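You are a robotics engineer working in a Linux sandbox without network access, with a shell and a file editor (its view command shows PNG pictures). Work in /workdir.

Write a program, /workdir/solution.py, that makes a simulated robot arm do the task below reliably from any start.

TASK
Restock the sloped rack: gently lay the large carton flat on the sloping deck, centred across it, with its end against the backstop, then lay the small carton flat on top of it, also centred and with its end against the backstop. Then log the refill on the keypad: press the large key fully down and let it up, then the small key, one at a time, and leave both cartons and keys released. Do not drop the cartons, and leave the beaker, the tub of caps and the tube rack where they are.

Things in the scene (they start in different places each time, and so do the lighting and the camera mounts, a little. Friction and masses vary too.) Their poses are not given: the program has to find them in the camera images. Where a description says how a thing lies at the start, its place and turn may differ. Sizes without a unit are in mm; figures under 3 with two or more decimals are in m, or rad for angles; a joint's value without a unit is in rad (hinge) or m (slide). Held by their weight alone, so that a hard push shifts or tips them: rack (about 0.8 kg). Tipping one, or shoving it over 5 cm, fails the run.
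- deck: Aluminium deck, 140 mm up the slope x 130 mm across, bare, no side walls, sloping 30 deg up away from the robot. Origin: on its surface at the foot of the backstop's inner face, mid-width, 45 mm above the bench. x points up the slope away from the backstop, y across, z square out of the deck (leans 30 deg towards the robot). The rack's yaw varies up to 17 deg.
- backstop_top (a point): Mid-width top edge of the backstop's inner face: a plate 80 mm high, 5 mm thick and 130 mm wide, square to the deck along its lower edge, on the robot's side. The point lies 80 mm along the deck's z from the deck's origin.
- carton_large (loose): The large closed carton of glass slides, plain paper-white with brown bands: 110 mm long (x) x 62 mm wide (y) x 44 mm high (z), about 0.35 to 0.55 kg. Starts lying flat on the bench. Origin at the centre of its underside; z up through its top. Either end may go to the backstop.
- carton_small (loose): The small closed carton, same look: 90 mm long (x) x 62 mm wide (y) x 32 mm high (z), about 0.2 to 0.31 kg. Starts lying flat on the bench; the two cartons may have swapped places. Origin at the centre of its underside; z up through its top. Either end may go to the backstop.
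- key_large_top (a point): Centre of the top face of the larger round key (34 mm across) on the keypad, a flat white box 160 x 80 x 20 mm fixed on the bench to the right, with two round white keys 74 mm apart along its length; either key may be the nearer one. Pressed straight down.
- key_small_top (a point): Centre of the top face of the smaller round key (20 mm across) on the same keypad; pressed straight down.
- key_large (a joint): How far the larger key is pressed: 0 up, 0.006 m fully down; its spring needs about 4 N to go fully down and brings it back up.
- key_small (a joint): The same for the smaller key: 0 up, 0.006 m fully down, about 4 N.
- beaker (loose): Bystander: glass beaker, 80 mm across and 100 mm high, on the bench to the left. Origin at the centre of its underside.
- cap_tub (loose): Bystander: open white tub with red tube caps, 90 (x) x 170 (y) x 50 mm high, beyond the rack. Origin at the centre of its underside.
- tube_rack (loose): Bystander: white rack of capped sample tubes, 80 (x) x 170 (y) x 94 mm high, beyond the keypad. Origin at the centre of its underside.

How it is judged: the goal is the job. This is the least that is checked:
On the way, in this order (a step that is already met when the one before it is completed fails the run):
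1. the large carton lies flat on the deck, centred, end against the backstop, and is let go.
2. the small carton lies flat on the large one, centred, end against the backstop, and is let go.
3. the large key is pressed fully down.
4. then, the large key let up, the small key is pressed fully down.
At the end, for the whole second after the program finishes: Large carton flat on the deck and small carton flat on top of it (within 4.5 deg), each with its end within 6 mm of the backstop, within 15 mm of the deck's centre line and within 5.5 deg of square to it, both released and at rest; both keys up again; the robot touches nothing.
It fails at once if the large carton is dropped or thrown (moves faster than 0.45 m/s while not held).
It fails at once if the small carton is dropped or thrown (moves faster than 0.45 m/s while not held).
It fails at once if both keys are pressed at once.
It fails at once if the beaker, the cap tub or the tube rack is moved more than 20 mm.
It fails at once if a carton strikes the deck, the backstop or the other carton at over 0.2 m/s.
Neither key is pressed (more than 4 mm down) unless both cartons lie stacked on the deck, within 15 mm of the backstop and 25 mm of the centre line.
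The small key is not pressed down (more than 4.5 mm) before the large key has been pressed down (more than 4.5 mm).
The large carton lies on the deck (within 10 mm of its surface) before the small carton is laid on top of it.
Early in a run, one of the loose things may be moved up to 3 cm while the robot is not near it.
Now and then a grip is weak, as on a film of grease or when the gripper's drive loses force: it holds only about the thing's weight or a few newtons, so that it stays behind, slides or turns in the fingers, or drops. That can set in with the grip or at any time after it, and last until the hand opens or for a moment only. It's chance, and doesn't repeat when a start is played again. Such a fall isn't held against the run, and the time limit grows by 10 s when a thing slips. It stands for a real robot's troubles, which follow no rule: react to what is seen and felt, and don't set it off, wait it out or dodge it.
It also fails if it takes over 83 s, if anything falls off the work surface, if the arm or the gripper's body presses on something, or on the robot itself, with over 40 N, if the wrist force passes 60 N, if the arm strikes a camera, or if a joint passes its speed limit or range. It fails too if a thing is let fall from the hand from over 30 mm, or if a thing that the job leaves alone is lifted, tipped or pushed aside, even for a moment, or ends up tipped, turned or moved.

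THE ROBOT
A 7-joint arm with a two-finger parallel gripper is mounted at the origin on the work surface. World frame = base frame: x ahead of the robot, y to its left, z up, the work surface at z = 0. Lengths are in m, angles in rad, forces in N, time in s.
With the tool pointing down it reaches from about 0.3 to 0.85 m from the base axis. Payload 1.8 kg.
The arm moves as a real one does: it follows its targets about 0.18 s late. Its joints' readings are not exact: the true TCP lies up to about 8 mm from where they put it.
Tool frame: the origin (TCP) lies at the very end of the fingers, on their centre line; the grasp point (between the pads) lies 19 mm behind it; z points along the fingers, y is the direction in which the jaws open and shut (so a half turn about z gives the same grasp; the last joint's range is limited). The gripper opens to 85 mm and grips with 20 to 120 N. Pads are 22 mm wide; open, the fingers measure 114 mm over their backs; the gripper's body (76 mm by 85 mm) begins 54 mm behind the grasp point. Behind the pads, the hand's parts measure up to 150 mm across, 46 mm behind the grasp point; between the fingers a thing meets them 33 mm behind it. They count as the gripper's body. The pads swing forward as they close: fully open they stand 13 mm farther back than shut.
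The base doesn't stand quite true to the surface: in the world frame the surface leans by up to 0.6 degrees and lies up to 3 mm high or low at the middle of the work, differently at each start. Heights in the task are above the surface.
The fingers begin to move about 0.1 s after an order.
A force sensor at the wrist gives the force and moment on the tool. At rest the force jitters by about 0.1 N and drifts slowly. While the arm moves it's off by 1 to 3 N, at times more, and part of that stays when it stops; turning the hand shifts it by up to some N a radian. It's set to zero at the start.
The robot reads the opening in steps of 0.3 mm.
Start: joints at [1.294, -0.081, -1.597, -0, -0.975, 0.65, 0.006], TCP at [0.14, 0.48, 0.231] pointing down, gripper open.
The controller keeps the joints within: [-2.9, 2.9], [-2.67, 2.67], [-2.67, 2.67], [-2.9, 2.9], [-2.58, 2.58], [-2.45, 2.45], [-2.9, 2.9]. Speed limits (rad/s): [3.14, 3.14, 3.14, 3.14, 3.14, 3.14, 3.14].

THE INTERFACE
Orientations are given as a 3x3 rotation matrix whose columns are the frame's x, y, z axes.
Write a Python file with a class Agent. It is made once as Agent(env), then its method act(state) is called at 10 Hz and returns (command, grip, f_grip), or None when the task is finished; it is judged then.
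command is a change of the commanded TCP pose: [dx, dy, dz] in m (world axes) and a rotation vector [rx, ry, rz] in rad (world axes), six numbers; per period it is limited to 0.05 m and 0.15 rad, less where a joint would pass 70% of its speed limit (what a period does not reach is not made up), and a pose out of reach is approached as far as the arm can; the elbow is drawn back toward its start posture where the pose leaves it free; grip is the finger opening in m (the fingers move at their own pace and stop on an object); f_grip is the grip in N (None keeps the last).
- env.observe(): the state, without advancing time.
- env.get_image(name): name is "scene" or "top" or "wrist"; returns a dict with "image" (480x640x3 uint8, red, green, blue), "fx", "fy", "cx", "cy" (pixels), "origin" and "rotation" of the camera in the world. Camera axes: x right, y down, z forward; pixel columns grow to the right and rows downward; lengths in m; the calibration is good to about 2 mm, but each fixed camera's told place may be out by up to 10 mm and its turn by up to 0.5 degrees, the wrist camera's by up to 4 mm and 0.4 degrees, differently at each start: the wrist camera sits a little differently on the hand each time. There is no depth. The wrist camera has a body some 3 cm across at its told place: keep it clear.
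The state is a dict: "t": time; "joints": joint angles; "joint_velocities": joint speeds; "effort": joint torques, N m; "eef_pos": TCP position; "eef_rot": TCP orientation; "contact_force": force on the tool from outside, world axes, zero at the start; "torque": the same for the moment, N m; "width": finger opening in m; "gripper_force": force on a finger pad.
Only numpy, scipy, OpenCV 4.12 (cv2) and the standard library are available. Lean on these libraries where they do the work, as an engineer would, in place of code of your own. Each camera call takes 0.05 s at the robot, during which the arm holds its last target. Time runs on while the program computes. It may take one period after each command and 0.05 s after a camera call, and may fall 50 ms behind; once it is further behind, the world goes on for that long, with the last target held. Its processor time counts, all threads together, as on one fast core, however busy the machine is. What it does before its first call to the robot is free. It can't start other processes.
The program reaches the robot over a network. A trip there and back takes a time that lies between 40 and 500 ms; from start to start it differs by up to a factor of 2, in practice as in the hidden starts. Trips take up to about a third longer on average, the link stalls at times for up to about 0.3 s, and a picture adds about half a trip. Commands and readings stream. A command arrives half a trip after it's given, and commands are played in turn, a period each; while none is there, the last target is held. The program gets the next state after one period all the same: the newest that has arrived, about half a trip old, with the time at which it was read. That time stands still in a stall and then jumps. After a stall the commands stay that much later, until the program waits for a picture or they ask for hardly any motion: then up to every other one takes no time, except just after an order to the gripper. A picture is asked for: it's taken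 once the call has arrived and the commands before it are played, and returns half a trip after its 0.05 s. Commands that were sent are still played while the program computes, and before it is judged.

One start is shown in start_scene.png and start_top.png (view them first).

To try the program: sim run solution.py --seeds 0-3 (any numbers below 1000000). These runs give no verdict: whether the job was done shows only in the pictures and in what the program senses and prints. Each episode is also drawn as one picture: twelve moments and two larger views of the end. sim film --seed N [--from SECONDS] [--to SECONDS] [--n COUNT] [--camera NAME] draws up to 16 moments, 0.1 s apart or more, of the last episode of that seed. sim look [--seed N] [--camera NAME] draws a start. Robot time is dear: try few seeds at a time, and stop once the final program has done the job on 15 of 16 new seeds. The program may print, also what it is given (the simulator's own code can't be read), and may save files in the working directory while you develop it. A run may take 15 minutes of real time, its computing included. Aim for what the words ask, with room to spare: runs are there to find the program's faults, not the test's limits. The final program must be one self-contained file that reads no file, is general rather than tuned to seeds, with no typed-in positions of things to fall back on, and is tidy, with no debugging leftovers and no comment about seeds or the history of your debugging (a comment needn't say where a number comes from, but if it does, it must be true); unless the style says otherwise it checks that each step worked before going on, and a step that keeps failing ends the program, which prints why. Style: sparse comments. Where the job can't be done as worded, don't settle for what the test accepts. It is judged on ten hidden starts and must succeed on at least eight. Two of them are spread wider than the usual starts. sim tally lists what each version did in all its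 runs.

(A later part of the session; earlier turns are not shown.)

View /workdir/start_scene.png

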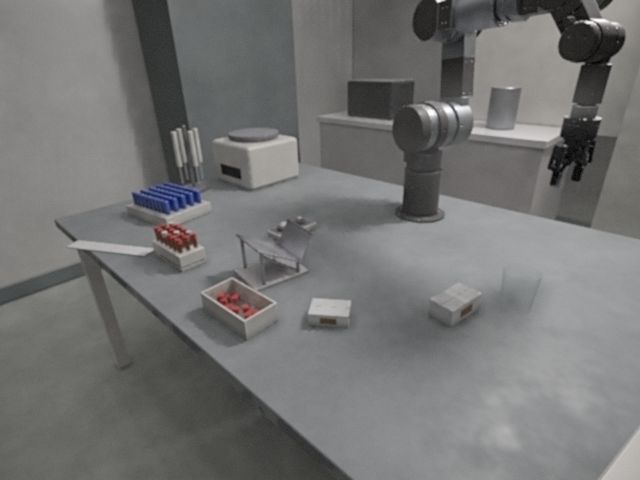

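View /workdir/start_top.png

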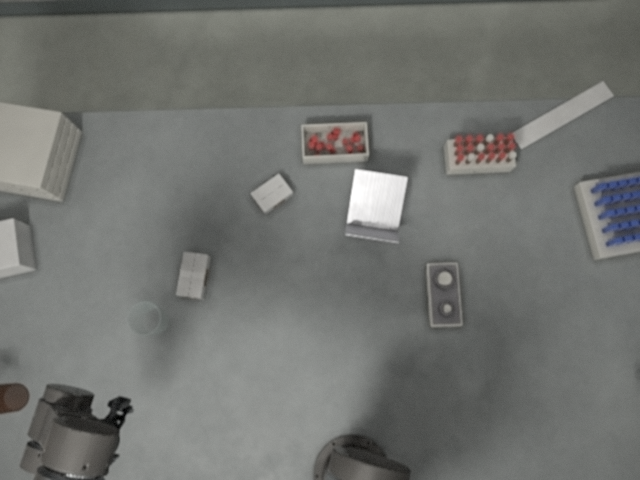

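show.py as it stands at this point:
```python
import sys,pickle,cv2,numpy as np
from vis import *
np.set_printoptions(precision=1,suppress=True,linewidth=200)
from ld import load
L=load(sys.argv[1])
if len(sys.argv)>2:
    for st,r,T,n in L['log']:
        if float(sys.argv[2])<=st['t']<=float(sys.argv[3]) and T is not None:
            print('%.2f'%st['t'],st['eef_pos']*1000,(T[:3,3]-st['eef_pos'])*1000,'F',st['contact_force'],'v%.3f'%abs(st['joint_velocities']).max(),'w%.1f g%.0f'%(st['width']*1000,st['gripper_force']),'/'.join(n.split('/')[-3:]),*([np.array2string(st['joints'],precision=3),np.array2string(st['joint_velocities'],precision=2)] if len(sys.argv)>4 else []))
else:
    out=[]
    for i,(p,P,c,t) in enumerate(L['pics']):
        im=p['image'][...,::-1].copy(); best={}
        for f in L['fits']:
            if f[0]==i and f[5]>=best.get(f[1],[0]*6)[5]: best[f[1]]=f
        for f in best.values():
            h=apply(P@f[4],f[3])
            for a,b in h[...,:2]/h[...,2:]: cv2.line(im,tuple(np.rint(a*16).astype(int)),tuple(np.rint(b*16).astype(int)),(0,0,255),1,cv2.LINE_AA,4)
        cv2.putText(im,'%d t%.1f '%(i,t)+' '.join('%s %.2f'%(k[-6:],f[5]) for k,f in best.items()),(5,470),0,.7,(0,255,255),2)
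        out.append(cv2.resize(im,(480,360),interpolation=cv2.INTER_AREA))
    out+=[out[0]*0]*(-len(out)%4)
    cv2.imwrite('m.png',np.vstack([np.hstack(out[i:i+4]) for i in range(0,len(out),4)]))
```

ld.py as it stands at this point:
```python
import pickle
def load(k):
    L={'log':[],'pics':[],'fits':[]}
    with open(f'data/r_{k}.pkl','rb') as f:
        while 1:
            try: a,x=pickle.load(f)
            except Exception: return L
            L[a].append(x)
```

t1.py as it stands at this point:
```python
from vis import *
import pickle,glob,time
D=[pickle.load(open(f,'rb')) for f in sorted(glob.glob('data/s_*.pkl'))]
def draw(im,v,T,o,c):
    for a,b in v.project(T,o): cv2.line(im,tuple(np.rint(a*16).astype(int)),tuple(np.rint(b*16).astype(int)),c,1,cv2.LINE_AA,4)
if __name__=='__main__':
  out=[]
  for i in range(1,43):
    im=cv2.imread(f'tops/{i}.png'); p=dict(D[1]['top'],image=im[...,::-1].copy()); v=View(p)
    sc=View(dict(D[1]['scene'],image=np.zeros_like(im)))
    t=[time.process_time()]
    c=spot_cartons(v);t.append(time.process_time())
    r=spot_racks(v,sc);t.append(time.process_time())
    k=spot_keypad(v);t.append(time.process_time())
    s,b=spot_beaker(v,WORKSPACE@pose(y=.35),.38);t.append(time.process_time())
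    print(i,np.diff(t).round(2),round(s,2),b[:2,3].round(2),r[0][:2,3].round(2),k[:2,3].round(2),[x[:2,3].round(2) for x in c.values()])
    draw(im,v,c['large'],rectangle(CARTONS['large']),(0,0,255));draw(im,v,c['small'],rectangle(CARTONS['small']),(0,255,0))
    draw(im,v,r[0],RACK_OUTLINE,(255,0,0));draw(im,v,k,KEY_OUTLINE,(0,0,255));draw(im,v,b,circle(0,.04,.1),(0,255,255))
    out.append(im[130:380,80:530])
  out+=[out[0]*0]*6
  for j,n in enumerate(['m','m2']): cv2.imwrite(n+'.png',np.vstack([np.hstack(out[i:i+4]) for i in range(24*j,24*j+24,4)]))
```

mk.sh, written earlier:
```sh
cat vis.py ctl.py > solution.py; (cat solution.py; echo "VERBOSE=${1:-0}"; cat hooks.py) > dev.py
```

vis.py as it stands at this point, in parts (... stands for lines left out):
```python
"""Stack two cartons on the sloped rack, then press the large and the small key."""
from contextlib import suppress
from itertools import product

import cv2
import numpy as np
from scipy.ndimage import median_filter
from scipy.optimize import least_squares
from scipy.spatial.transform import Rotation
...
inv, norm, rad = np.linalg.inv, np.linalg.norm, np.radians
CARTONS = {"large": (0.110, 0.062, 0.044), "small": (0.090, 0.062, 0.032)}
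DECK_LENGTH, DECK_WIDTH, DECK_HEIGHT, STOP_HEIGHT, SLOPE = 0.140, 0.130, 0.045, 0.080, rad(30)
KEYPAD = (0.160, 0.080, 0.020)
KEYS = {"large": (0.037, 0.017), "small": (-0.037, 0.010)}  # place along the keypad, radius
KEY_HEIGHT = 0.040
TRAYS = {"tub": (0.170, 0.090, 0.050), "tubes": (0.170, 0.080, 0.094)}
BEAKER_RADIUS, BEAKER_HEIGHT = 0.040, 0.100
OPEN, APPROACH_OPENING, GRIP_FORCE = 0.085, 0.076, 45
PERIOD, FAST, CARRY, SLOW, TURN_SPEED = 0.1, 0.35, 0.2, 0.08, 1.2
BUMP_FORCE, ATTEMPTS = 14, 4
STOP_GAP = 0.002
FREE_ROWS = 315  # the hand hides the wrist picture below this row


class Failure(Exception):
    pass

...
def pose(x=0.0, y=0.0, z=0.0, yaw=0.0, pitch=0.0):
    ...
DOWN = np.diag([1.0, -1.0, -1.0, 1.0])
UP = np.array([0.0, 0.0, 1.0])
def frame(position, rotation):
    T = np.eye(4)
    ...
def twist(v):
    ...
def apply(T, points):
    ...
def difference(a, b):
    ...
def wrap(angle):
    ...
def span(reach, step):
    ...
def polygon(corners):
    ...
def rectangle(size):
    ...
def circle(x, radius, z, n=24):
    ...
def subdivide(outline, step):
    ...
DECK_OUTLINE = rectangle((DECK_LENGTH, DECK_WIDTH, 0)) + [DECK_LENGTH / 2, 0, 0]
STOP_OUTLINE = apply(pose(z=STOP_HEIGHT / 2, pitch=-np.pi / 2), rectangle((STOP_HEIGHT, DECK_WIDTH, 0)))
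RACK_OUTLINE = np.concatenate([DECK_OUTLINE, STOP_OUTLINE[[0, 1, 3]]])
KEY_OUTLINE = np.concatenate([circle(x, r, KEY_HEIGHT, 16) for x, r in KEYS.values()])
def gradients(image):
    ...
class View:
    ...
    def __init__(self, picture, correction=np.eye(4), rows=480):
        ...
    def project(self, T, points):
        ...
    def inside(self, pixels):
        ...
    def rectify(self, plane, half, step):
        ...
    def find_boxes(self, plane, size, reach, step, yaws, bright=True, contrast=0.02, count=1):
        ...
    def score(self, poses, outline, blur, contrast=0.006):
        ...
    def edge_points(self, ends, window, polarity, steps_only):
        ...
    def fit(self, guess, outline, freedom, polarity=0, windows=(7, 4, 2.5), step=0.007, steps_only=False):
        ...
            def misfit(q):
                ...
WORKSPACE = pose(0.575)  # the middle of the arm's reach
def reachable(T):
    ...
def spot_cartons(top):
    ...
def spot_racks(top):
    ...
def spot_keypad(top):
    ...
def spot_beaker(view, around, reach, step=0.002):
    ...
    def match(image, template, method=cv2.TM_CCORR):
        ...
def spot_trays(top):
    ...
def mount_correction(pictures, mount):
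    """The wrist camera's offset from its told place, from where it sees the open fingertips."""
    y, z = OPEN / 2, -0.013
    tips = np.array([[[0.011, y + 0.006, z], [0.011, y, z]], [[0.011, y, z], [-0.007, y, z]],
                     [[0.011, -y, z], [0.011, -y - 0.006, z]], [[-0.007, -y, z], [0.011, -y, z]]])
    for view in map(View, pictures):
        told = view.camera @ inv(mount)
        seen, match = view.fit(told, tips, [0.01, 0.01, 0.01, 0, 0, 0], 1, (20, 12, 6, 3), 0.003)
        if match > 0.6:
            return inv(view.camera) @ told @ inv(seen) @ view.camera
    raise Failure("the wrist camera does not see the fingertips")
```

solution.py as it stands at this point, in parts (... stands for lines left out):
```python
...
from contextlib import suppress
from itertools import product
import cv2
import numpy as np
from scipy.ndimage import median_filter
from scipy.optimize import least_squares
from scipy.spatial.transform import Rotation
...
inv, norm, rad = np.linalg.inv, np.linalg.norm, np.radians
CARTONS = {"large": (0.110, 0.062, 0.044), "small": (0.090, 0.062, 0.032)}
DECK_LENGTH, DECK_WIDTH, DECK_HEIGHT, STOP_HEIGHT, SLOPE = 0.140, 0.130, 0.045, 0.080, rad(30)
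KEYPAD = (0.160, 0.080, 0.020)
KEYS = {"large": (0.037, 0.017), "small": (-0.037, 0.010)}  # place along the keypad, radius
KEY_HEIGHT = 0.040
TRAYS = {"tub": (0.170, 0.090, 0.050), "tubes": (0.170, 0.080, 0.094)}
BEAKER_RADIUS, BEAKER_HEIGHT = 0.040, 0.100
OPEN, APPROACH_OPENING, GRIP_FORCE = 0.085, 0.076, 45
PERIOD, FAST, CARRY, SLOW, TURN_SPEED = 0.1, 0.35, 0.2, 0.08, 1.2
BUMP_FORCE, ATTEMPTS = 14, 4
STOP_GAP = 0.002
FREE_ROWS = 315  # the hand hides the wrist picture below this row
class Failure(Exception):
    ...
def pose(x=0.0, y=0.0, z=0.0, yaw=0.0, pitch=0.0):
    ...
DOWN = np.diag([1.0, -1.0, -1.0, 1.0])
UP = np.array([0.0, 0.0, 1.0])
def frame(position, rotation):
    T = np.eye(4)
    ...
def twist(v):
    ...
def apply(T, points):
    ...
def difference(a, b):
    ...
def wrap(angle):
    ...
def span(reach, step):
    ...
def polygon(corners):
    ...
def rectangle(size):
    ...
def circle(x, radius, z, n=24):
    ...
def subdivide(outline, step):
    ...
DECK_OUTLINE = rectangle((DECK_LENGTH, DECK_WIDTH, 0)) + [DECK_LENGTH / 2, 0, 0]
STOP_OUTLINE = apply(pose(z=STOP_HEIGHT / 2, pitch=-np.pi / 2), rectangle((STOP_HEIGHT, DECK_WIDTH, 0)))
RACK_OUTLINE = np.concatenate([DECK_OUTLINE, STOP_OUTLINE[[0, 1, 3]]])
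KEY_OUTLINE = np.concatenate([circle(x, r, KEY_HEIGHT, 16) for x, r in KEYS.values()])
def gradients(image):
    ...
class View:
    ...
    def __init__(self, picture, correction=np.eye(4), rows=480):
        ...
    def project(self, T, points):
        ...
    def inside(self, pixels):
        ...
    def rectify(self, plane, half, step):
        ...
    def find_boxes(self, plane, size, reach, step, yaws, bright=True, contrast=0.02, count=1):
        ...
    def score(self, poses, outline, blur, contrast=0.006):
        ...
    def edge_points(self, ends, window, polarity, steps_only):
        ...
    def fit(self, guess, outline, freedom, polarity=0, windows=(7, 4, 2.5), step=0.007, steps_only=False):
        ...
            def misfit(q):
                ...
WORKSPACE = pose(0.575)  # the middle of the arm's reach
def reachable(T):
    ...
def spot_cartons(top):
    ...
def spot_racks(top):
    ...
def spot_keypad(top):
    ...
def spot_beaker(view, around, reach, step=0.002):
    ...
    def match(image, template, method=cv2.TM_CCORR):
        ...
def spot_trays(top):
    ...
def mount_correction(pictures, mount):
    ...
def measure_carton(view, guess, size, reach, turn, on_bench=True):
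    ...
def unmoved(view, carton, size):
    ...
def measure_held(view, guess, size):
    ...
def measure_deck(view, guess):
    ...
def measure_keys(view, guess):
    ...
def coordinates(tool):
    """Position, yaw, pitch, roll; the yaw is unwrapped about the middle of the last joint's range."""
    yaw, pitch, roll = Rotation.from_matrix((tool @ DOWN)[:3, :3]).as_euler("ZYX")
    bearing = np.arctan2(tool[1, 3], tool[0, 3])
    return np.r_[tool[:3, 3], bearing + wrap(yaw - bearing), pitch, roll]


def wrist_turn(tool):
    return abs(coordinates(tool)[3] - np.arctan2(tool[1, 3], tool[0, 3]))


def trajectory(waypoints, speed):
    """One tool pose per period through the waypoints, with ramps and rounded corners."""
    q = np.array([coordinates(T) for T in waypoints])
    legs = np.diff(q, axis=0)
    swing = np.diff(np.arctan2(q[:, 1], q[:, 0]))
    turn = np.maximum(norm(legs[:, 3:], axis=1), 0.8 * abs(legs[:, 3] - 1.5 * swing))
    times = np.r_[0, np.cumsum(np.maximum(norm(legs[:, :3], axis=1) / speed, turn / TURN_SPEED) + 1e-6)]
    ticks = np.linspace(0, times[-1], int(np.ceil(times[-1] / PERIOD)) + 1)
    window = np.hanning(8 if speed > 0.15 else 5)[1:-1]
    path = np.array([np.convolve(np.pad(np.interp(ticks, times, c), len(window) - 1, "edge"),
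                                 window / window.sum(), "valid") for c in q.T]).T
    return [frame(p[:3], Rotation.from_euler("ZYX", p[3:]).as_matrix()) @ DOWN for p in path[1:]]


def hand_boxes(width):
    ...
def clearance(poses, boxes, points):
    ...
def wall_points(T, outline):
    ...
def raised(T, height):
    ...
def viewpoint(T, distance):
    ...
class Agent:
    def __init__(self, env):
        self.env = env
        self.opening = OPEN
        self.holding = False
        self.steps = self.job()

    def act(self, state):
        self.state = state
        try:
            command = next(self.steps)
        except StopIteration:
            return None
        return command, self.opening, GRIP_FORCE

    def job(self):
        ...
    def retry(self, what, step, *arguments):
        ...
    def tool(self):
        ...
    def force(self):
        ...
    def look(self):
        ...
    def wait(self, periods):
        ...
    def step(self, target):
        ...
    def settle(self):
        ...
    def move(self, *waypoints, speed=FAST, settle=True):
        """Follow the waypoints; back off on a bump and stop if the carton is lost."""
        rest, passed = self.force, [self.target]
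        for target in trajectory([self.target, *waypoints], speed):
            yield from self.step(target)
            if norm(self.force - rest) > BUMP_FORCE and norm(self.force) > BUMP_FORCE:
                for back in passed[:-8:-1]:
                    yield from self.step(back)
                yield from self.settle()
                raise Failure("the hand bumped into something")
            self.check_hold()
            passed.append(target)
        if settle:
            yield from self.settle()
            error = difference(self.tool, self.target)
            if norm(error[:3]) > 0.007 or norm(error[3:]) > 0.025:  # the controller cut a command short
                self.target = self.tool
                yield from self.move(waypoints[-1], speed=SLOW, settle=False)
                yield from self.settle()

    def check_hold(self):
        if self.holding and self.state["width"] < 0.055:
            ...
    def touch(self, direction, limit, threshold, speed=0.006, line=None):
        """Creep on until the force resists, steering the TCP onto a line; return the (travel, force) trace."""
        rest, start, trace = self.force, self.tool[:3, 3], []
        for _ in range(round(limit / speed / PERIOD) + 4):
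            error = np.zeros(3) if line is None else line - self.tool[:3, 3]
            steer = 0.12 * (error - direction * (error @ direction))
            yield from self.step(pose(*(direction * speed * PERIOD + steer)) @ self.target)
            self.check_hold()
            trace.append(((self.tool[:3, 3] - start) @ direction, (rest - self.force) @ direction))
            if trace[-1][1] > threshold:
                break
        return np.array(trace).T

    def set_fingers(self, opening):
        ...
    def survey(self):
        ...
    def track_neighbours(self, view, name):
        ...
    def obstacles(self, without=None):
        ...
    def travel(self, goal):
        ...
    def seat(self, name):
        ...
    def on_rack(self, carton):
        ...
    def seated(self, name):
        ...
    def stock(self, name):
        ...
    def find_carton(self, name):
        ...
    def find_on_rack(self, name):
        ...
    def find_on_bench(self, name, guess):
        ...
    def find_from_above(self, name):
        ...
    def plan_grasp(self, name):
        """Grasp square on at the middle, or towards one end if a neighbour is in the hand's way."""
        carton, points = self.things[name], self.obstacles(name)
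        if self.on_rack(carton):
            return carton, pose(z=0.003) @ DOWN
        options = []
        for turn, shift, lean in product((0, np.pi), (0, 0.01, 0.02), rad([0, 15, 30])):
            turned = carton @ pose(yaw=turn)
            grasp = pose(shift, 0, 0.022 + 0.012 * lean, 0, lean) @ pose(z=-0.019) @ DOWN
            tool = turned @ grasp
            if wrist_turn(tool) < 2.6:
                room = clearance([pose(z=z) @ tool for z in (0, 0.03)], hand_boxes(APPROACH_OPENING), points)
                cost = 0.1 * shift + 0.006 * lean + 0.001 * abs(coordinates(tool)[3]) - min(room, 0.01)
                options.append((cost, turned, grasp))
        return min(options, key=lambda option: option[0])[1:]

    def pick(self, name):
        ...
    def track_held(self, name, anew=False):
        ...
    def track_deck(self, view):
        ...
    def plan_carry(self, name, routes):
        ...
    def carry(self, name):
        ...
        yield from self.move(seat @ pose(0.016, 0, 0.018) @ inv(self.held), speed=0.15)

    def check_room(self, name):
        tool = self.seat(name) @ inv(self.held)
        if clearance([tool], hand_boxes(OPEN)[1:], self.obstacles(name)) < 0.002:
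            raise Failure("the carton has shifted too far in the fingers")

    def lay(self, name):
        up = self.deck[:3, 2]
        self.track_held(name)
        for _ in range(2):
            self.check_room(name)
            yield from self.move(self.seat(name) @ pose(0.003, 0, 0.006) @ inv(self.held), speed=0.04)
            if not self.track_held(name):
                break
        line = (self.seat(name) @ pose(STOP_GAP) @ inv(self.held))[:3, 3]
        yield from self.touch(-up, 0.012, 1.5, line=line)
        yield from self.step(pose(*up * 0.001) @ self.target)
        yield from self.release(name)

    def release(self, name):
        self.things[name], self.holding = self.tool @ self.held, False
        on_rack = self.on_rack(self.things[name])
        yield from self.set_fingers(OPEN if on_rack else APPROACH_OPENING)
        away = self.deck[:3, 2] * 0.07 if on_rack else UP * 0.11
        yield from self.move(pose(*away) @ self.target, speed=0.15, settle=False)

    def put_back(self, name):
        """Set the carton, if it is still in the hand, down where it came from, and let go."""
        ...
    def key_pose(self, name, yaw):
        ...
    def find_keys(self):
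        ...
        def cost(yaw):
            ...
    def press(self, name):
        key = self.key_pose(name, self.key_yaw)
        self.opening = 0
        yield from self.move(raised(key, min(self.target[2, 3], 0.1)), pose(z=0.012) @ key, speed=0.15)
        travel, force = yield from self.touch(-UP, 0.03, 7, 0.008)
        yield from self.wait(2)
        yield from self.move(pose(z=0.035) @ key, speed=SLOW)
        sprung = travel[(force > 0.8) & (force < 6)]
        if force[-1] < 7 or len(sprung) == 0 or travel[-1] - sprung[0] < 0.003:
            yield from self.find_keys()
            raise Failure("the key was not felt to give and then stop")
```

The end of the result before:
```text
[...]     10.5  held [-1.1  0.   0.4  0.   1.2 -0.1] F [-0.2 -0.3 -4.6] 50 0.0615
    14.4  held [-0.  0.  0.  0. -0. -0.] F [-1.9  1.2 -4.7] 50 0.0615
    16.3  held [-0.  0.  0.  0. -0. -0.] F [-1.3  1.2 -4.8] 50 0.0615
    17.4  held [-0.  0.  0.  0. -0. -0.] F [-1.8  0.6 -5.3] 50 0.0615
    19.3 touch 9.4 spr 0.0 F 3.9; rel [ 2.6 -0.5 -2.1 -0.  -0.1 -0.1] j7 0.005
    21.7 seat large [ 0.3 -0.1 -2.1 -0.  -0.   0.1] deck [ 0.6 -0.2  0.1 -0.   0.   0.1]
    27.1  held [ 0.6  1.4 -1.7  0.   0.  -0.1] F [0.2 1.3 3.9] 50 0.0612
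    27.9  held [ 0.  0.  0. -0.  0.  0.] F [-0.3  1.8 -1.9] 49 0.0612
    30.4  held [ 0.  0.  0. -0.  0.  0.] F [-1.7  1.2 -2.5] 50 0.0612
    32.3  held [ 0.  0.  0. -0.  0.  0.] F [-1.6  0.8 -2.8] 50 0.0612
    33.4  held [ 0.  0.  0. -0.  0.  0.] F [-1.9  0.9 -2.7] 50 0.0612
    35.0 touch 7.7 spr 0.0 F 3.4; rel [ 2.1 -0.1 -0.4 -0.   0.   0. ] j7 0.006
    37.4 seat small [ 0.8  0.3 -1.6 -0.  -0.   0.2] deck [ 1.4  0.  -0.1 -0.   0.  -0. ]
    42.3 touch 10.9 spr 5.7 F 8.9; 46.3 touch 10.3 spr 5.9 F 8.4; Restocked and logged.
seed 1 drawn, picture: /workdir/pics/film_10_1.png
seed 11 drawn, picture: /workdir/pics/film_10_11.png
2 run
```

```bash
cd /workdir; python3 show.py 2856; python3 show.py 8898 16.4 18.6; python3 show.py 8898 39 44.5 | awk 'NR%2'; cat > t4.py <<'E'
from solution import *
from ld import load
np.set_printoptions(precision=4,suppress=True)
L=load('2856'); p,P,c,t=L['pics'][3]
v=View(p,inv(frame(p['origin'],p['rotation']))@c,FREE_ROWS)
carton=max([f for f in L['fits'] if f[0]==3],key=lambda f:f[5])[4]
s,b=spot_beaker(v,pose(.37,.47,-.014),.05);print(s,(inv(carton)@b)[:3,3],carton[:3,3])
pts=wall_points(b,circle(0,.043,.1))
for turn, shift, lean in product((0, np.pi), (0, 0.01, 0.02), rad([0, 15, 30])):
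    tool=carton@pose(yaw=turn)@pose(shift, 0, 0.022 + 0.012 * lean, 0, lean) @ pose(z=-0.019) @ DOWN
    print(round(turn),shift,round(lean,2),round(wrist_turn(tool),2),[round(1000*clearance([pose(z=z) @ tool for z in (0, 0.03)],[B],pts),1) for B in hand_boxes(.076)])
E
python3 t4.py | sed 's/np.float64//g'
```

View /workdir/m.png

```text
16.59 [636.2 -83.   76.4] [ 1.7  3.8 -1.1] F [-2.8 -0.4 -5.6] v0.004 w61.5 g50 touch/touch/step
16.69 [636.2 -83.1  76.2] [ 1.9  4.2 -1.4] F [-2.7 -0.5 -5.2] v0.007 w61.5 g50 touch/touch/step
16.79 [636.2 -83.1  75.7] [ 2.3  4.7 -1.3] F [-2.9 -0.4 -5.4] v0.013 w61.5 g50 touch/touch/step
16.89 [636.3 -83.3  75.2] [ 2.4  5.2 -1.3] F [-2.2 -0.1 -5.2] v0.014 w61.5 g50 touch/touch/step
16.99 [636.6 -83.6  74.8] [ 2.5  6.  -1.3] F [-2.3 -0.2 -4.9] v0.020 w61.5 g50 touch/touch/step
17.09 [636.9 -83.7  74.3] [ 2.5  6.6 -1.3] F [-2.2 -0.7 -5. ] v0.012 w61.5 g50 touch/touch/step
17.19 [637.  -82.5  73.6] [ 2.7  5.9 -1. ] F [-2.   0.2 -5.3] v0.022 w61.5 g50 touch/touch/step
17.29 [637.  -81.2  72.8] [ 3.   4.8 -0.7] F [-2.  -0.5 -5.2] v0.021 w61.5 g50 touch/touch/step
17.39 [637.1 -80.1  72.1] [ 3.3  3.8 -0.5] F [-1.9 -0.6 -5.6] v0.020 w61.5 g50 touch/touch/step
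17.49 [637.3 -79.4  71.4] [ 3.6  3.1 -0.2] F [-1.8 -0.4 -5.2] v0.015 w61.5 g50 touch/touch/step
17.59 [637.5 -78.9  70.7] [3.8 2.6 0. ] F [-1.7 -0.  -5. ] v0.015 w61.5 g50 touch/touch/step
17.69 [637.9 -78.7  70.1] [3.9 2.5 0.2] F [-1.3  0.3 -4.8] v0.021 w61.5 g50 touch/touch/step
17.79 [638.1 -78.6  69.6] [3.2 2.2 1.6] F [-2.6  0.1 -2.3] v0.018 w61.5 g50 stock/lay/step
17.89 [638.3 -78.6  69.5] [3.  2.2 1.7] F [-4.9 -0.2 -0.5] v0.044 w61.5 g50 release/set_fingers/wait
17.99 [638.7 -78.5  69.5] [2.6 2.1 1.7] F [-4.3  0.2 -2.3] v0.010 w61.5 g50 release/set_fingers/wait
18.09 [640.1 -79.4  70.5] [1.2 3.  0.7] F [-2.4 -0.7 -1.3] v0.031 w68.4 g0 release/set_fingers/wait
18.19 [641.7 -80.1  72.1] [-0.4  3.7 -0.9] F [-2.  -0.7 -0.2] v0.010 w81.9 g0 release/set_fingers/wait
18.29 [641.2 -79.9  71.5] [ 0.1  3.5 -0.4] F [-2.6 -0.8 -1.2] v0.004 w84.9 g0 release/set_fingers/wait
18.39 [641.6 -80.   72. ] [-2.   3.2  2.2] F [-2.2 -0.8 -0.8] v0.005 w84.9 g0 release/move/step
18.49 [641.3 -79.9  71.6] [-6.7  1.6 11.7] F [-3.1 -0.5 -0.9] v0.004 w84.9 g0 release/move/step
18.59 [641.6 -80.   72. ] [-13.6  -0.1  23.5] F [-2.4 -0.7 -1.1] v0.016 w84.9 g0 release/move/step
39.05 [ 461.8 -364.9  132.6] [ -1.7 -10.1   0.3] F [-2.9  0.  -1.1] v0.180 w84.9 g0 move/settle/wait
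39.25 [ 462.3 -371.7  136. ] [-2.2 -3.3 -3. ] F [-2.5  0.3  0.1] v0.032 w84.9 g0 move/settle/wait
39.57 [ 462.5 -373.   136.6] [10.7 -4.8 -9. ] F [-2.7  0.3 -0. ] v0.005 w84.9 g0 press/move/step
39.77 [ 466.6 -376.3  135.2] [ 32.8  -7.2 -18.3] F [-2.7  0.5  0.5] v0.186 w64.5 g0 press/move/step
39.97 [ 486.4 -381.   125.9] [ 39.2  -8.3 -19.6] F [-2.6  0.  -0.2] v0.357 w34.2 g0 press/move/step
40.17 [ 511.6 -386.3  114.6] [ 28.7  -6.2 -27. ] F [-3.2  0.6  0.1] v0.379 w3.0 g0 press/move/step
40.37 [ 534.1 -391.3  100.7] [  6.9  -1.3 -41.5] F [-2.2 -0.4  0.4] v0.276 w0.0 g0 press/move/step
40.57 [ 541.7 -391.9   78.6] [ -0.8  -0.7 -33.9] F [-2.8  0.1 -0.9] v0.148 w0.0 g0 press/move/step
40.77 [ 543.3 -391.9   56.9] [ -2.4  -0.7 -12.1] F [-2.6  1.1 -0.9] v0.092 w0.0 g0 move/settle/wait
40.97 [ 543.8 -391.8   50.2] [-2.8 -0.8 -5.5] F [-2.1  0.1  0.4] v0.024 w0.0 g0 move/settle/wait
41.17 [ 543.9 -391.8   49.4] [-3.  -0.8 -6.3] F [-2.1 -0.1  0.2] v0.006 w0.0 g0 touch/touch/step
41.37 [ 543.8 -391.7   48. ] [-2.8 -0.9 -6.5] F [-2.5 -0.1  0.7] v0.011 w0.0 g0 touch/touch/step
41.57 [ 543.5 -391.6   46.1] [-2.6 -1.  -6.2] F [-2.7  0.2  0.7] v0.012 w0.0 g0 touch/touch/step
41.77 [ 543.4 -391.5   44.5] [-2.5 -1.1 -6.2] F [-2.7 -0.1  0.4] v0.012 w0.0 g0 touch/touch/step
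41.97 [ 543.3 -391.4   42.9] [-2.4 -1.2 -6.1] F [-2.6  0.   0.4] v0.011 w0.0 g0 touch/touch/step
42.17 [ 543.2 -391.3   41.2] [-2.2 -1.3 -6.1] F [-2.7  0.1  0.4] v0.012 w0.0 g0 touch/touch/step
42.37 [ 543.  -391.2   39.6] [-2.1 -1.4 -6.1] F [-2.7  0.2  0.4] v0.010 w0.0 g0 touch/touch/step
42.57 [ 542.8 -391.    38. ] [-1.9 -1.5 -6. ] F [-2.7  0.4  0.2] v0.010 w0.0 g0 touch/touch/step
42.77 [ 542.8 -391.    36.3] [-1.8 -1.6 -6. ] F [-2.9 -0.1 -0.3] v0.014 w0.0 g0 touch/touch/step
42.97 [ 542.8 -391.    35. ] [-1.8 -1.6 -6.3] F [-3.4  0.2  1.2] v0.012 w0.0 g1 touch/touch/step
43.17 [ 542.7 -391.    33.3] [-1.8 -1.6 -6.2] F [-4.4  1.2  2.6] v0.010 w0.0 g1 touch/touch/step
43.37 [ 542.7 -391.    31.7] [-1.8 -1.6 -6.2] F [-4.4  1.3  3.4] v0.012 w0.0 g2 touch/touch/step
43.57 [ 542.7 -391.    30.2] [-1.8 -1.6 -6.2] F [-5.   1.7  6.9] v0.007 w0.0 g4 touch/touch/step
43.77 [ 542.7 -391.1   30.1] [-1.8 -1.5 -6.2] F [-6.1  2.8 10.8] v0.003 w0.0 g5 retry/press/wait
43.97 [ 542.7 -391.1   30. ] [-1.8 -1.5  1.2] F [-6.6  3.3 13.7] v0.003 w0.0 g7 press/move/step
44.17 [ 542.7 -391.    30. ] [-1.8 -1.6 15.8] F [-6.5  3.3 13.7] v0.005 w0.0 g7 press/move/step
44.37 [ 542.7 -391.    33.7] [-1.8 -1.6 26.7] F [-2.6 -0.4  1.3] v0.086 w0.0 g1 press/move/step
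1.1321877241134644 [0.0278 0.1148 0.0036] [ 0.4198  0.3796 -0.0176]
0 0 0.0 0.39 [(21.8), (0.4), (28.9), (59.6)]
0 0 0.26 0.4 [(20.6), (-1.9), (28.9), (65.4)]
0 0 0.52 0.4 [(19.5), (-1.9), (28.9), (76.9)]
0 0.01 0.0 0.39 [(19.6), (-1.9), (28.9), (62.4)]
0 0.01 0.26 0.39 [(19.4), (-1.9), (28.9), (70.9)]
0 0.01 0.52 0.39 [(19.4), (-1.9), (28.9), (82.9)]
0 0.02 0.0 0.38 [(19.4), (-1.9), (28.9), (66.1)]
0 0.02 0.26 0.38 [(19.4), (-1.9), (28.9), (76.2)]
0 0.02 0.52 0.39 [(19.4), (-1.3), (28.9), (89.6)]
3 0 0.0 2.75 [(21.8), (0.4), (28.9), (85.7)]
3 0 0.26 2.75 [(21.7), (5.5), (29.5), (100.4)]
3 0 0.52 2.76 [(22.7), (7.9), (33.3), (116.0)]
3 0.01 0.0 2.74 [(24.6), (3.4), (28.9), (92.2)]
3 0.01 0.26 2.75 [(23.5), (7.8), (31.7), (108.0)]
3 0.01 0.52 2.75 [(24.6), (14.9), (37.1), (124.3)]
3 0.02 0.0 2.74 [(29.2), (6.5), (29.6), (99.0)]
3 0.02 0.26 2.74 [(28.3), (14.9), (34.5), (116.0)]
3 0.02 0.52 2.74 [(28.9), (20.5), (41.5), (132.7)]
```

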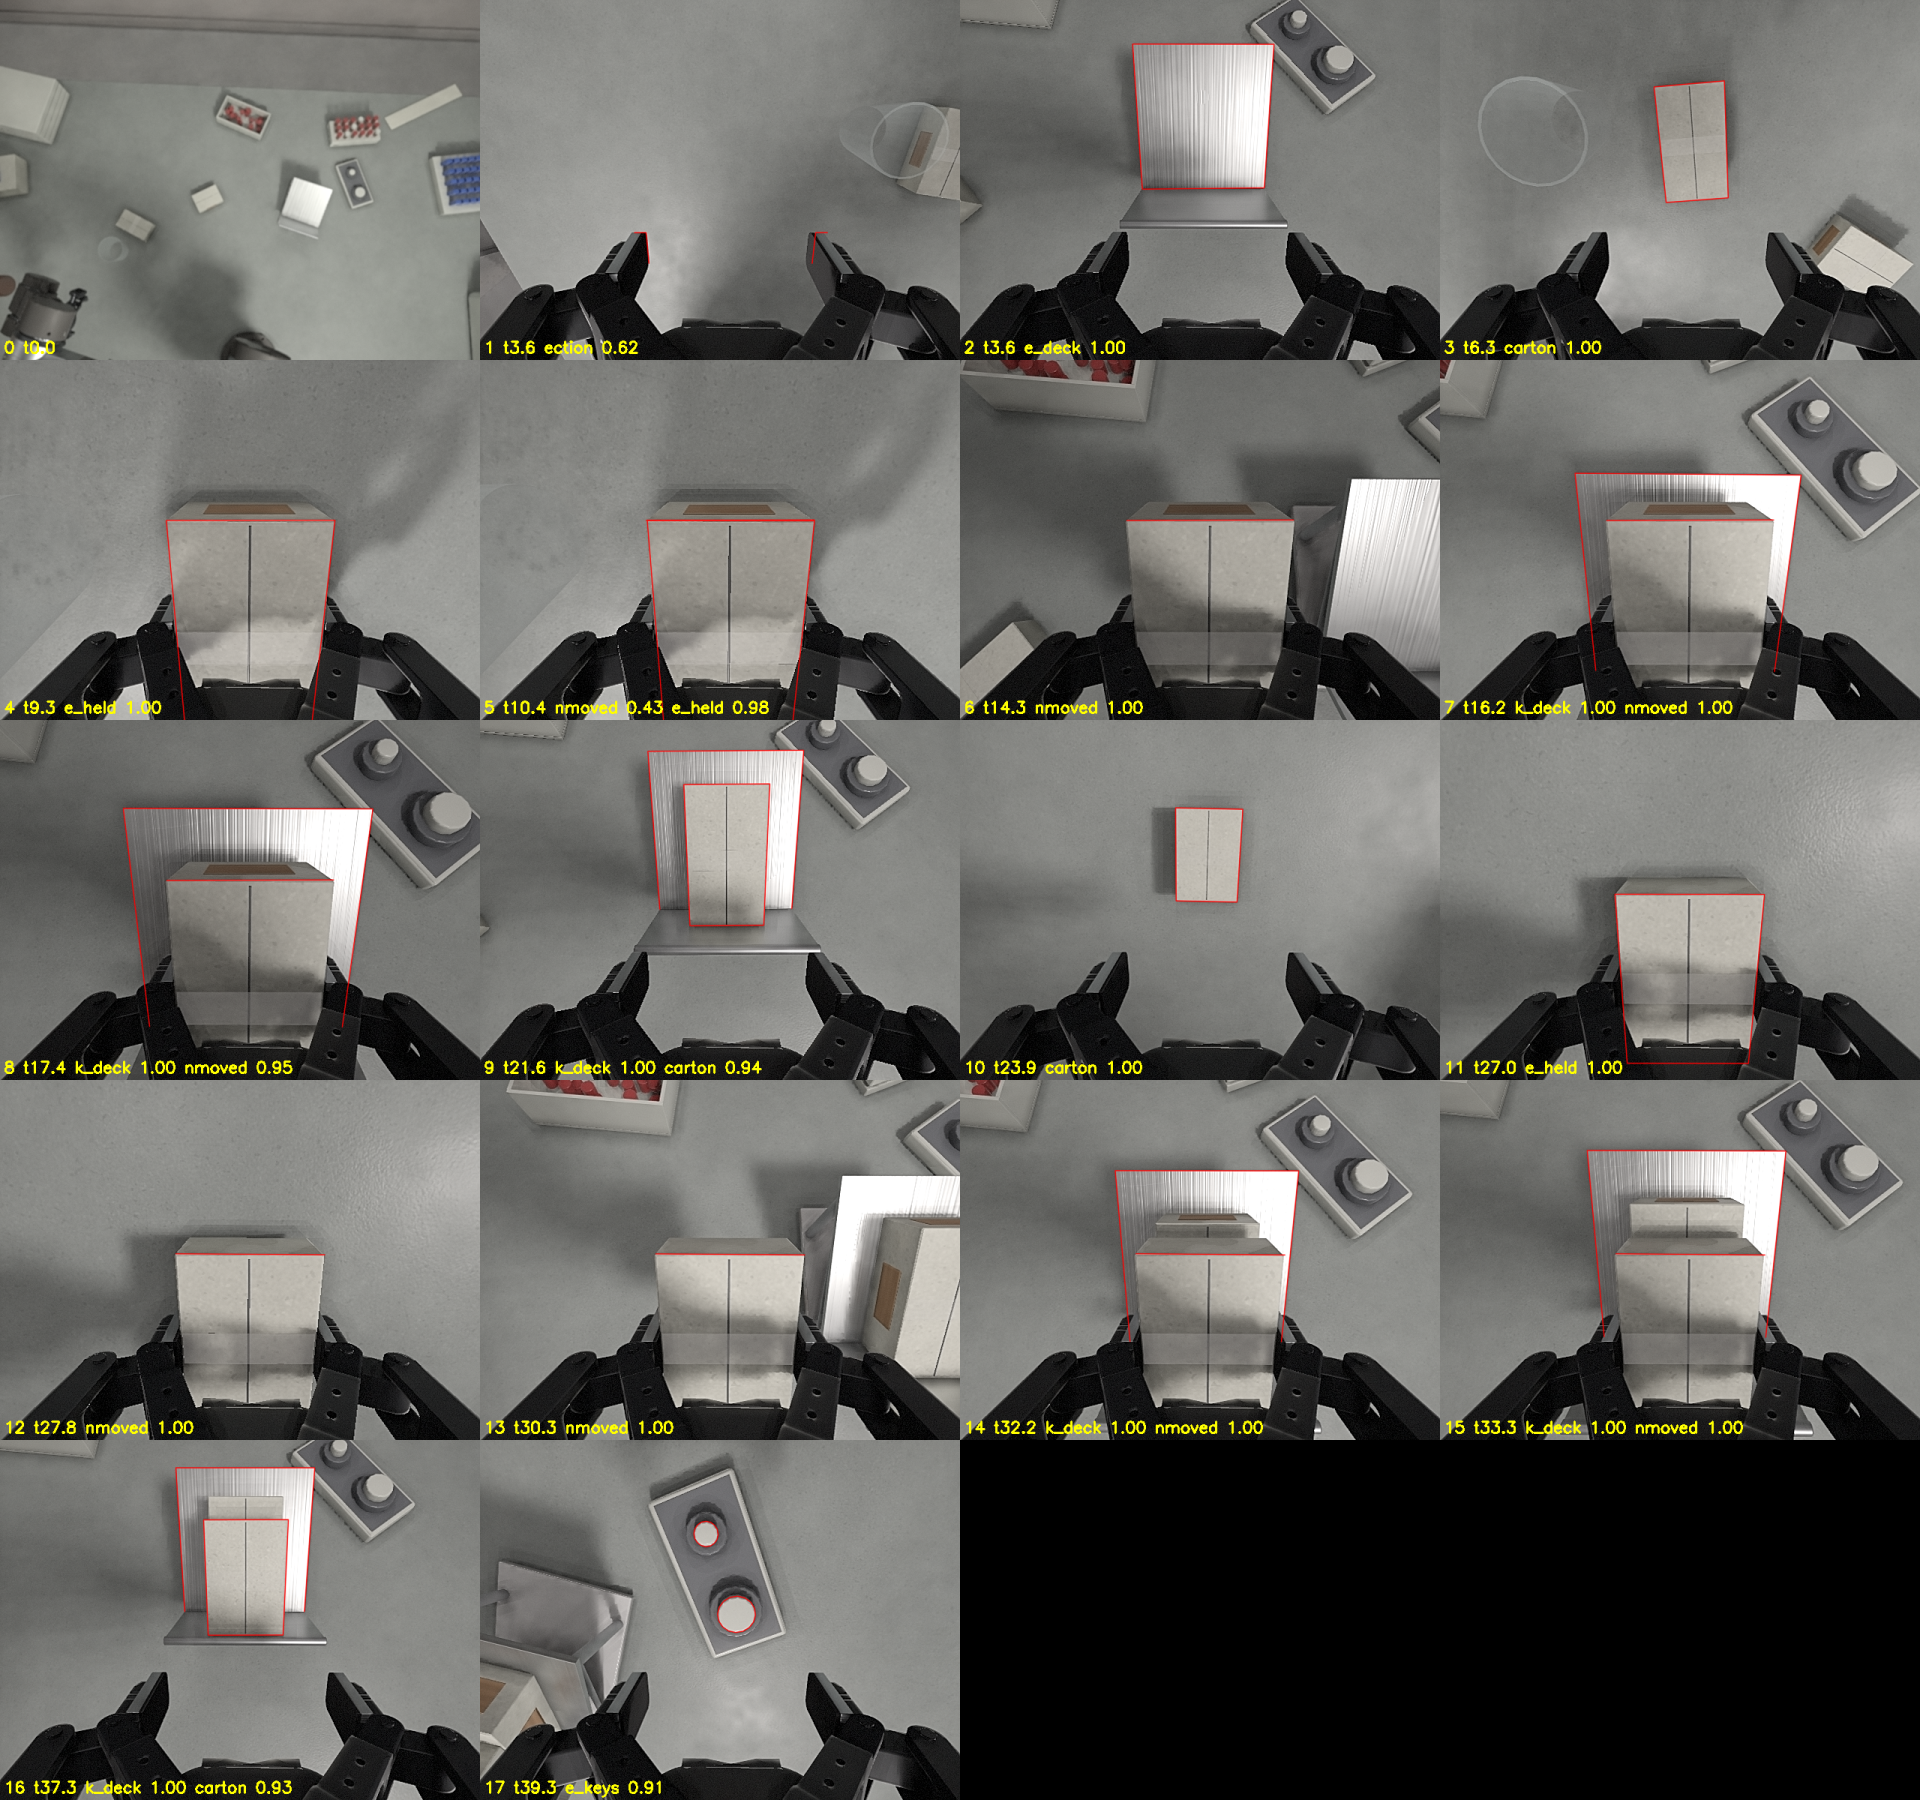

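```bash
cd /workdir; cat > ed.py <<'E'
class F:
    def __init__(s,n): s.n=n; s.s=open(n).read()
    def rep(s,a,b):
        assert a in s.s,a
        s.s=s.s.replace(a,b); s.w()
    def cut(s,a,b,new):
        i=s.s.index(a); j=s.s.index(b,i) if b else len(s.s)
        s.s=s.s[:i]+new+s.s[j:]; s.w()
    def w(s): open(s.n,'w').write(s.s)
E
python3 - <<'E'
from ed import F
v=F('vis.py');c=F('ctl.py')
v.rep("STOP_GAP = 0.002","STOP_GAP = 0.0025  # left for the carton to settle, so that the arm does not wedge it in the corner")
v.cut("    for view in map(View, pictures):",None,'''    view = View({**pictures[0], "image": np.mean([p["image"] for p in pictures], axis=0)})
    told = view.camera @ inv(mount)
    poses = [told @ pose(*offset) for offset in product(span(0.006, 0.001), repeat=3)]
    fits = [view.fit(poses[i], tips, [0.01, 0.01, 0.01, 0, 0, 0], 1, (5, 3), 0.002)
            for i in np.argsort(-view.score(poses, subdivide(tips, 0.002), 1.5, 0.1))[:5]]
    seen, match = max(fits, key=lambda f: f[1])
    if match < 0.5:
        raise Failure("the wrist camera does not see the fingertips")
    return inv(view.camera) @ told @ inv(seen) @ view.camera
''')
c.cut("def wrist_turn","    ticks =",'''def wrist_place(tool):
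    return apply(tool, [0, 0, -0.42])[:2]


def wrist_turn(tool):
    """Roughly the last joint's angle."""
    x, y = wrist_place(tool)
    return wrap(np.arctan2(y, x) - np.arctan2(tool[1, 0], tool[0, 0]))


def tool_poses(path):
    return [frame(p, R) @ DOWN for p, R in zip(path[:, :3], Rotation.from_euler("ZYX", path[:, 3:]).as_matrix())]


def trajectory(waypoints, speed):
    """One tool pose per period through the waypoints, with ramps and rounded corners."""
    corners = [coordinates(T) for T in waypoints]
    q = np.concatenate([np.linspace(a, b, 12) for a, b in zip(corners, corners[1:])])
    legs = np.diff(q, axis=0)
    turn = np.maximum(norm(legs[:, 3:], axis=1), 0.85 * abs(wrap(np.diff([wrist_turn(T) for T in tool_poses(q)]))))
    times = np.r_[0, np.cumsum(np.maximum(norm(legs[:, :3], axis=1) / speed, turn / TURN_SPEED) + 1e-6)]
''')
c.rep('''    return [frame(p[:3], Rotation.from_euler("ZYX", p[3:]).as_matrix()) @ DOWN for p in path[1:]]''',"    return tool_poses(path[1:])")
c.rep("if wrist_turn(tool) < 2.6:","if abs(wrist_turn(tool)) < 2.7 and (lean == 0 or 0.25 < norm(wrist_place(tool)) < 0.8):")
c.rep('''                yield from self.move(waypoints[-1], speed=SLOW, settle=False)
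                yield from self.settle()
''','''                yield from self.move(waypoints[-1], speed=SLOW, settle=False)
                yield from self.settle()
            else:  # commands are relative, so the record of the target is kept in step with the readings
                self.target = tool_poses((coordinates(self.target) + coordinates(self.tool))[None] / 2)[0]
''')
c.rep("        self.state = state\n","        self.state = state\n        self.forces.append(self.force)\n")
c.rep("        self.holding = False\n        self.steps","        self.holding = False\n        self.forces = deque(maxlen=3)\n        self.steps")
v.rep("from contextlib","from collections import deque\nfrom contextlib")
c.rep("rest, start, trace = self.force, self.tool[:3, 3], []\n        for _ in range(round(limit / speed / PERIOD) + 4):","rest, start, trace = np.mean(self.forces, axis=0), self.tool[:3, 3], []\n        for _ in range(round(limit / speed / PERIOD) + 8):")
c.rep("if trace[-1][1] > threshold:","if trace[-1][0] > limit or trace[-1][1] > threshold:")
c.cut("    def lay(self","    def release",'''    def lay(self, name):
        uphill, up = self.deck[:3, 0], self.deck[:3, 2]
        self.track_held(name)
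        for _ in range(3):
            self.check_room(name)
            yield from self.move(self.seat(name) @ pose(0.0035, 0, 0.006) @ inv(self.held), speed=0.04)
            if not self.track_held(name):
                break
        goal = (self.seat(name) @ pose(STOP_GAP) @ inv(self.held))[:3, 3]
        yield from self.touch(-up, 0.018, 2.2, line=goal)
        yield from self.step(pose(*up * 0.001) @ self.target)
        excess = (self.tool[:3, 3] - goal) @ uphill
        if excess > 0.0012:
            yield from self.touch(-uphill, excess - 0.001, 4, 0.004)
        yield from self.release(name)

''')
c.rep("self.touch(-UP, 0.03, 7, 0.008)","self.touch(-UP, 0.032, 7, 0.008, key[:3, 3])")
E
sh mk.sh 0; cat > t5.py <<'E'
from solution import *
from ld import load
from t1 import D,draw
np.set_printoptions(precision=1,suppress=True)
w=D[0]['w'][0]; mount=inv(frame(w['st']['eef_pos'],w['st']['eef_rot']))@frame(w['origin'],w['rotation'])
S=[d['w'] for d in D]+[[p[0] for p in load(k)['pics'][1:4]] for k in('2856','8898')]
for s in S: print([mount_correction([s[i],s[j]],mount)[:3,3]*1000 for i,j in((0,1),(1,2),(0,2),(0,0),(1,1))])
E
python3 t5.py && sim run dev.py --seeds 5,7,9,11
```

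```text
[array([ 0.4, -0.1, -3.9]), array([ 0.4, -0.1, -4. ]), array([ 0.4, -0.1, -3.9]), array([ 0.4, -0.1, -3.9]), array([ 0.4, -0.1, -4.1])]
[array([ 3.2, -3.4, -0.9]), array([ 3.2, -3.4, -1. ]), array([ 3.2, -3.6, -1. ]), array([ 3.2, -3.4, -0.9]), array([ 3.2, -3.5, -1. ])]
[array([-0.2, -4.4, -2.1]), array([-0.2, -4.4, -2.2]), array([-0.1, -4.5, -2.3]), array([-0.1, -4.5, -2.4]), array([ 0.1, -4.5, -3. ])]
[array([ 0.4, -2. ,  0.7]), array([ 0.3, -1.9,  0.8]), array([ 0.4, -1.8,  0.7]), array([ 0.4, -1.8,  0.6]), array([ 0.4, -2.1,  0.7])]
[array([-0.6, -4.4, -2.8]), array([-0.7, -4.4, -3.2]), array([-0.6, -4.4, -2.7]), array([-0.6, -4.4, -2.3]), array([-0.7, -4.3, -3.2])]
[array([ 3.2, -3.4, -0.4]), array([ 3.1, -3.4, -1. ]), array([ 3.2, -3.3, -0.5]), array([ 3.2, -3.3, -0.1]), array([ 3.2, -3.4, -1. ])]
seed 5: ran (54.34 s, 0.64 s of it while the program computed)
  peaks (forces smoothed over 0.04 s; joint_speed as a share of its limit): {'wrist_N': 15.6, 'joint_speed': 0.49}
  printed:
    log 65803
    corr [-0.8  2.  -1.4] top [ 21.3 -14.   -7. ]
    19.3 touch 6.0 spr 0.0 F 4.6; rel [ 2.6 -0.8 -0.  -0.  -0.  -0.1] j7 0.017
    21.7 seat large [ 0.5 -1.  -2.3 -0.   0.  -0.3] deck [ 0.9 -0.7 -1.1  0.  -0.   0.3]
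    33.5  held [ 0.3  0.  -3.4 -0.   0.1  0. ] F [ 0.1 -0.9 -2.7] 53 0.0609
    38.5 touch 7.5 spr 0.3 F 6.2; rel [ 3.7  0.3 -1.7 -0.  -0.1  0. ] j7 0.047
    41.0 seat small [ 1.9  0.4 -2.1  0.  -0.  -0.1] deck [ 2.4 -0.4 -1.2  0.   0.   0.3]
    47.2 touch 15.6 spr 6.1 F 8.6; 51.8 touch 16.1 spr 13.8 F 9.0; Restocked and logged.
seed 7: ran (51.25 s, 1.02 s of it while the program computed)
  peaks (forces smoothed over 0.04 s; joint_speed as a share of its limit): {'wrist_N': 22.82, 'joint_speed': 0.44}
  printed:
    log 7183
    corr [ 1.3 -1.9  0.4] top [ 3.   1.6 -6. ]
    18.6 touch 7.3 spr 0.0 F 3.4; rel [ 1.5  0.1 -1.7  0.   0.1  0.2] j7 0.005
    21.0 seat large [ 0.3 -0.2 -1.9  0.   0.   0.1] deck [ 1.3  0.5 -0.2 -0.   0.  -0.3]
    26.7  held [ 3.5  0.  -0.8  0.   0.2  0.1] F [-0.5 -1.8  4.1] 50 0.0612
    35.8 touch 7.5 spr 0.0 F 3.5; rel [ 2.9 -0.1 -1.2  0.   0.  -0.2] j7 0.008
    38.1 seat small [ 0.8  0.2 -1.   0.   0.   0.4] deck [ 1.7  0.7 -0.5 -0.   0.  -0.4]
    43.9 touch 14.9 spr 6.0 F 7.4; 48.7 touch 15.2 spr 6.0 F 10.1; Restocked and logged.
seed 9: ran (47.9 s, 0.91 s of it while the program computed)
  peaks (forces smoothed over 0.04 s; joint_speed as a share of its limit): {'wrist_N': 13.37, 'joint_speed': 0.49}
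  printed:
    log 27011
    corr [-1.4 -1.7  0.2] top [-7.8 -3.6 -4.8]
    nb small [-6.9  1.2 -5.3]
    grasp large [20.  0.  3.  0.  0.  0.] room 10.4
    16.9 touch 7.3 spr 0.0 F 4.3; rel [ 2.7 -0.9 -1.2 -0.  -0.1 -0.1] j7 0.005
    19.3 seat large [ 0.5 -0.6 -1.4 -0.  -0.  -0.1] deck [ 1.4  0.3 -1.4 -0.   0.  -0. ]
    24.5  held [-0.7 -0.  -2.9 -0.  -2.   0.1] F [-0.1 -1.   3.4] 50 0.0612
    32.8 touch 7.0 spr 0.0 F 3.1; rel [ 3.3 -0.7 -1.  -0.1 -0.2 -0. ] j7 0.003
    35.2 seat small [ 0.6 -0.7 -1.6  0.  -0.  -0.2] deck [ 3.   0.7 -1.8 -0.   0.   0.4]
    40.6 touch 15.3 spr 5.8 F 7.7; 45.2 touch 16.1 spr 5.8 F 7.8; Restocked and logged.
seed 11: ran (64.27 s, 1.39 s of it while the program computed)
  peaks (forces smoothed over 0.04 s; joint_speed as a share of its limit): {'wrist_N': 13.14, 'joint_speed': 0.51}
  printed:
    log 2856
    corr [-0.7 -4.3 -2.6] top [16.6 -2.3 -8.1]
    nb beaker [-2.  6.  0.]
    grasp large [15.1  0.   6.8  0.  15.   0. ] room 14.0
    12.7  held [  2.7  -0.  -13.8   0.   -3.9  -0.1] F [ 0.2  1.1 -2.4] 24 0.0615
    13.4 touch -2.4 spr 0.0 F 2.5; rel [-234.   496.5   44.7  -29.4   19.1  -95.7] j7 0.011
    14.9 s, stocking the large carton: the carton slides in the fingers
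    nb beaker [-2.  0.  0.]
    grasp large [15.1  0.   6.8  0.  15.   0. ] room 15.5
    33.0 touch 5.9 spr 0.3 F 4.7; rel [ 2.6 -0.1 -0.1  0.   0.1 -0.1] j7 0.004
    35.7 seat large [ 0.7  0.2 -3.3  0.  -0.   0.1] deck [-0.3  0.1  0.2 -0.   0.  -0.1]
    49.3 touch 6.2 spr 0.2 F 8.4; rel [ 3.  -0.2 -0.5  0.  -0.  -0.1] j7 0.015
    51.7 seat small [ 1.2 -0.4 -1.5 -0.  -0.   0.2] deck [ 0.8 -0.   0.3 -0.  -0.  -0.1]
    57.2 touch 14.4 spr 5.9 F 7.3; 61.7 touch 14.6 spr 9.8 F 9.3; Restocked and logged.
seed 5 drawn, picture: /workdir/pics/film_14_5.png
seed 7 drawn, picture: /workdir/pics/film_14_7.png
seed 9 drawn, picture: /workdir/pics/film_14_9.png
seed 11 drawn, picture: /workdir/pics/film_14_11.png
4 run
```

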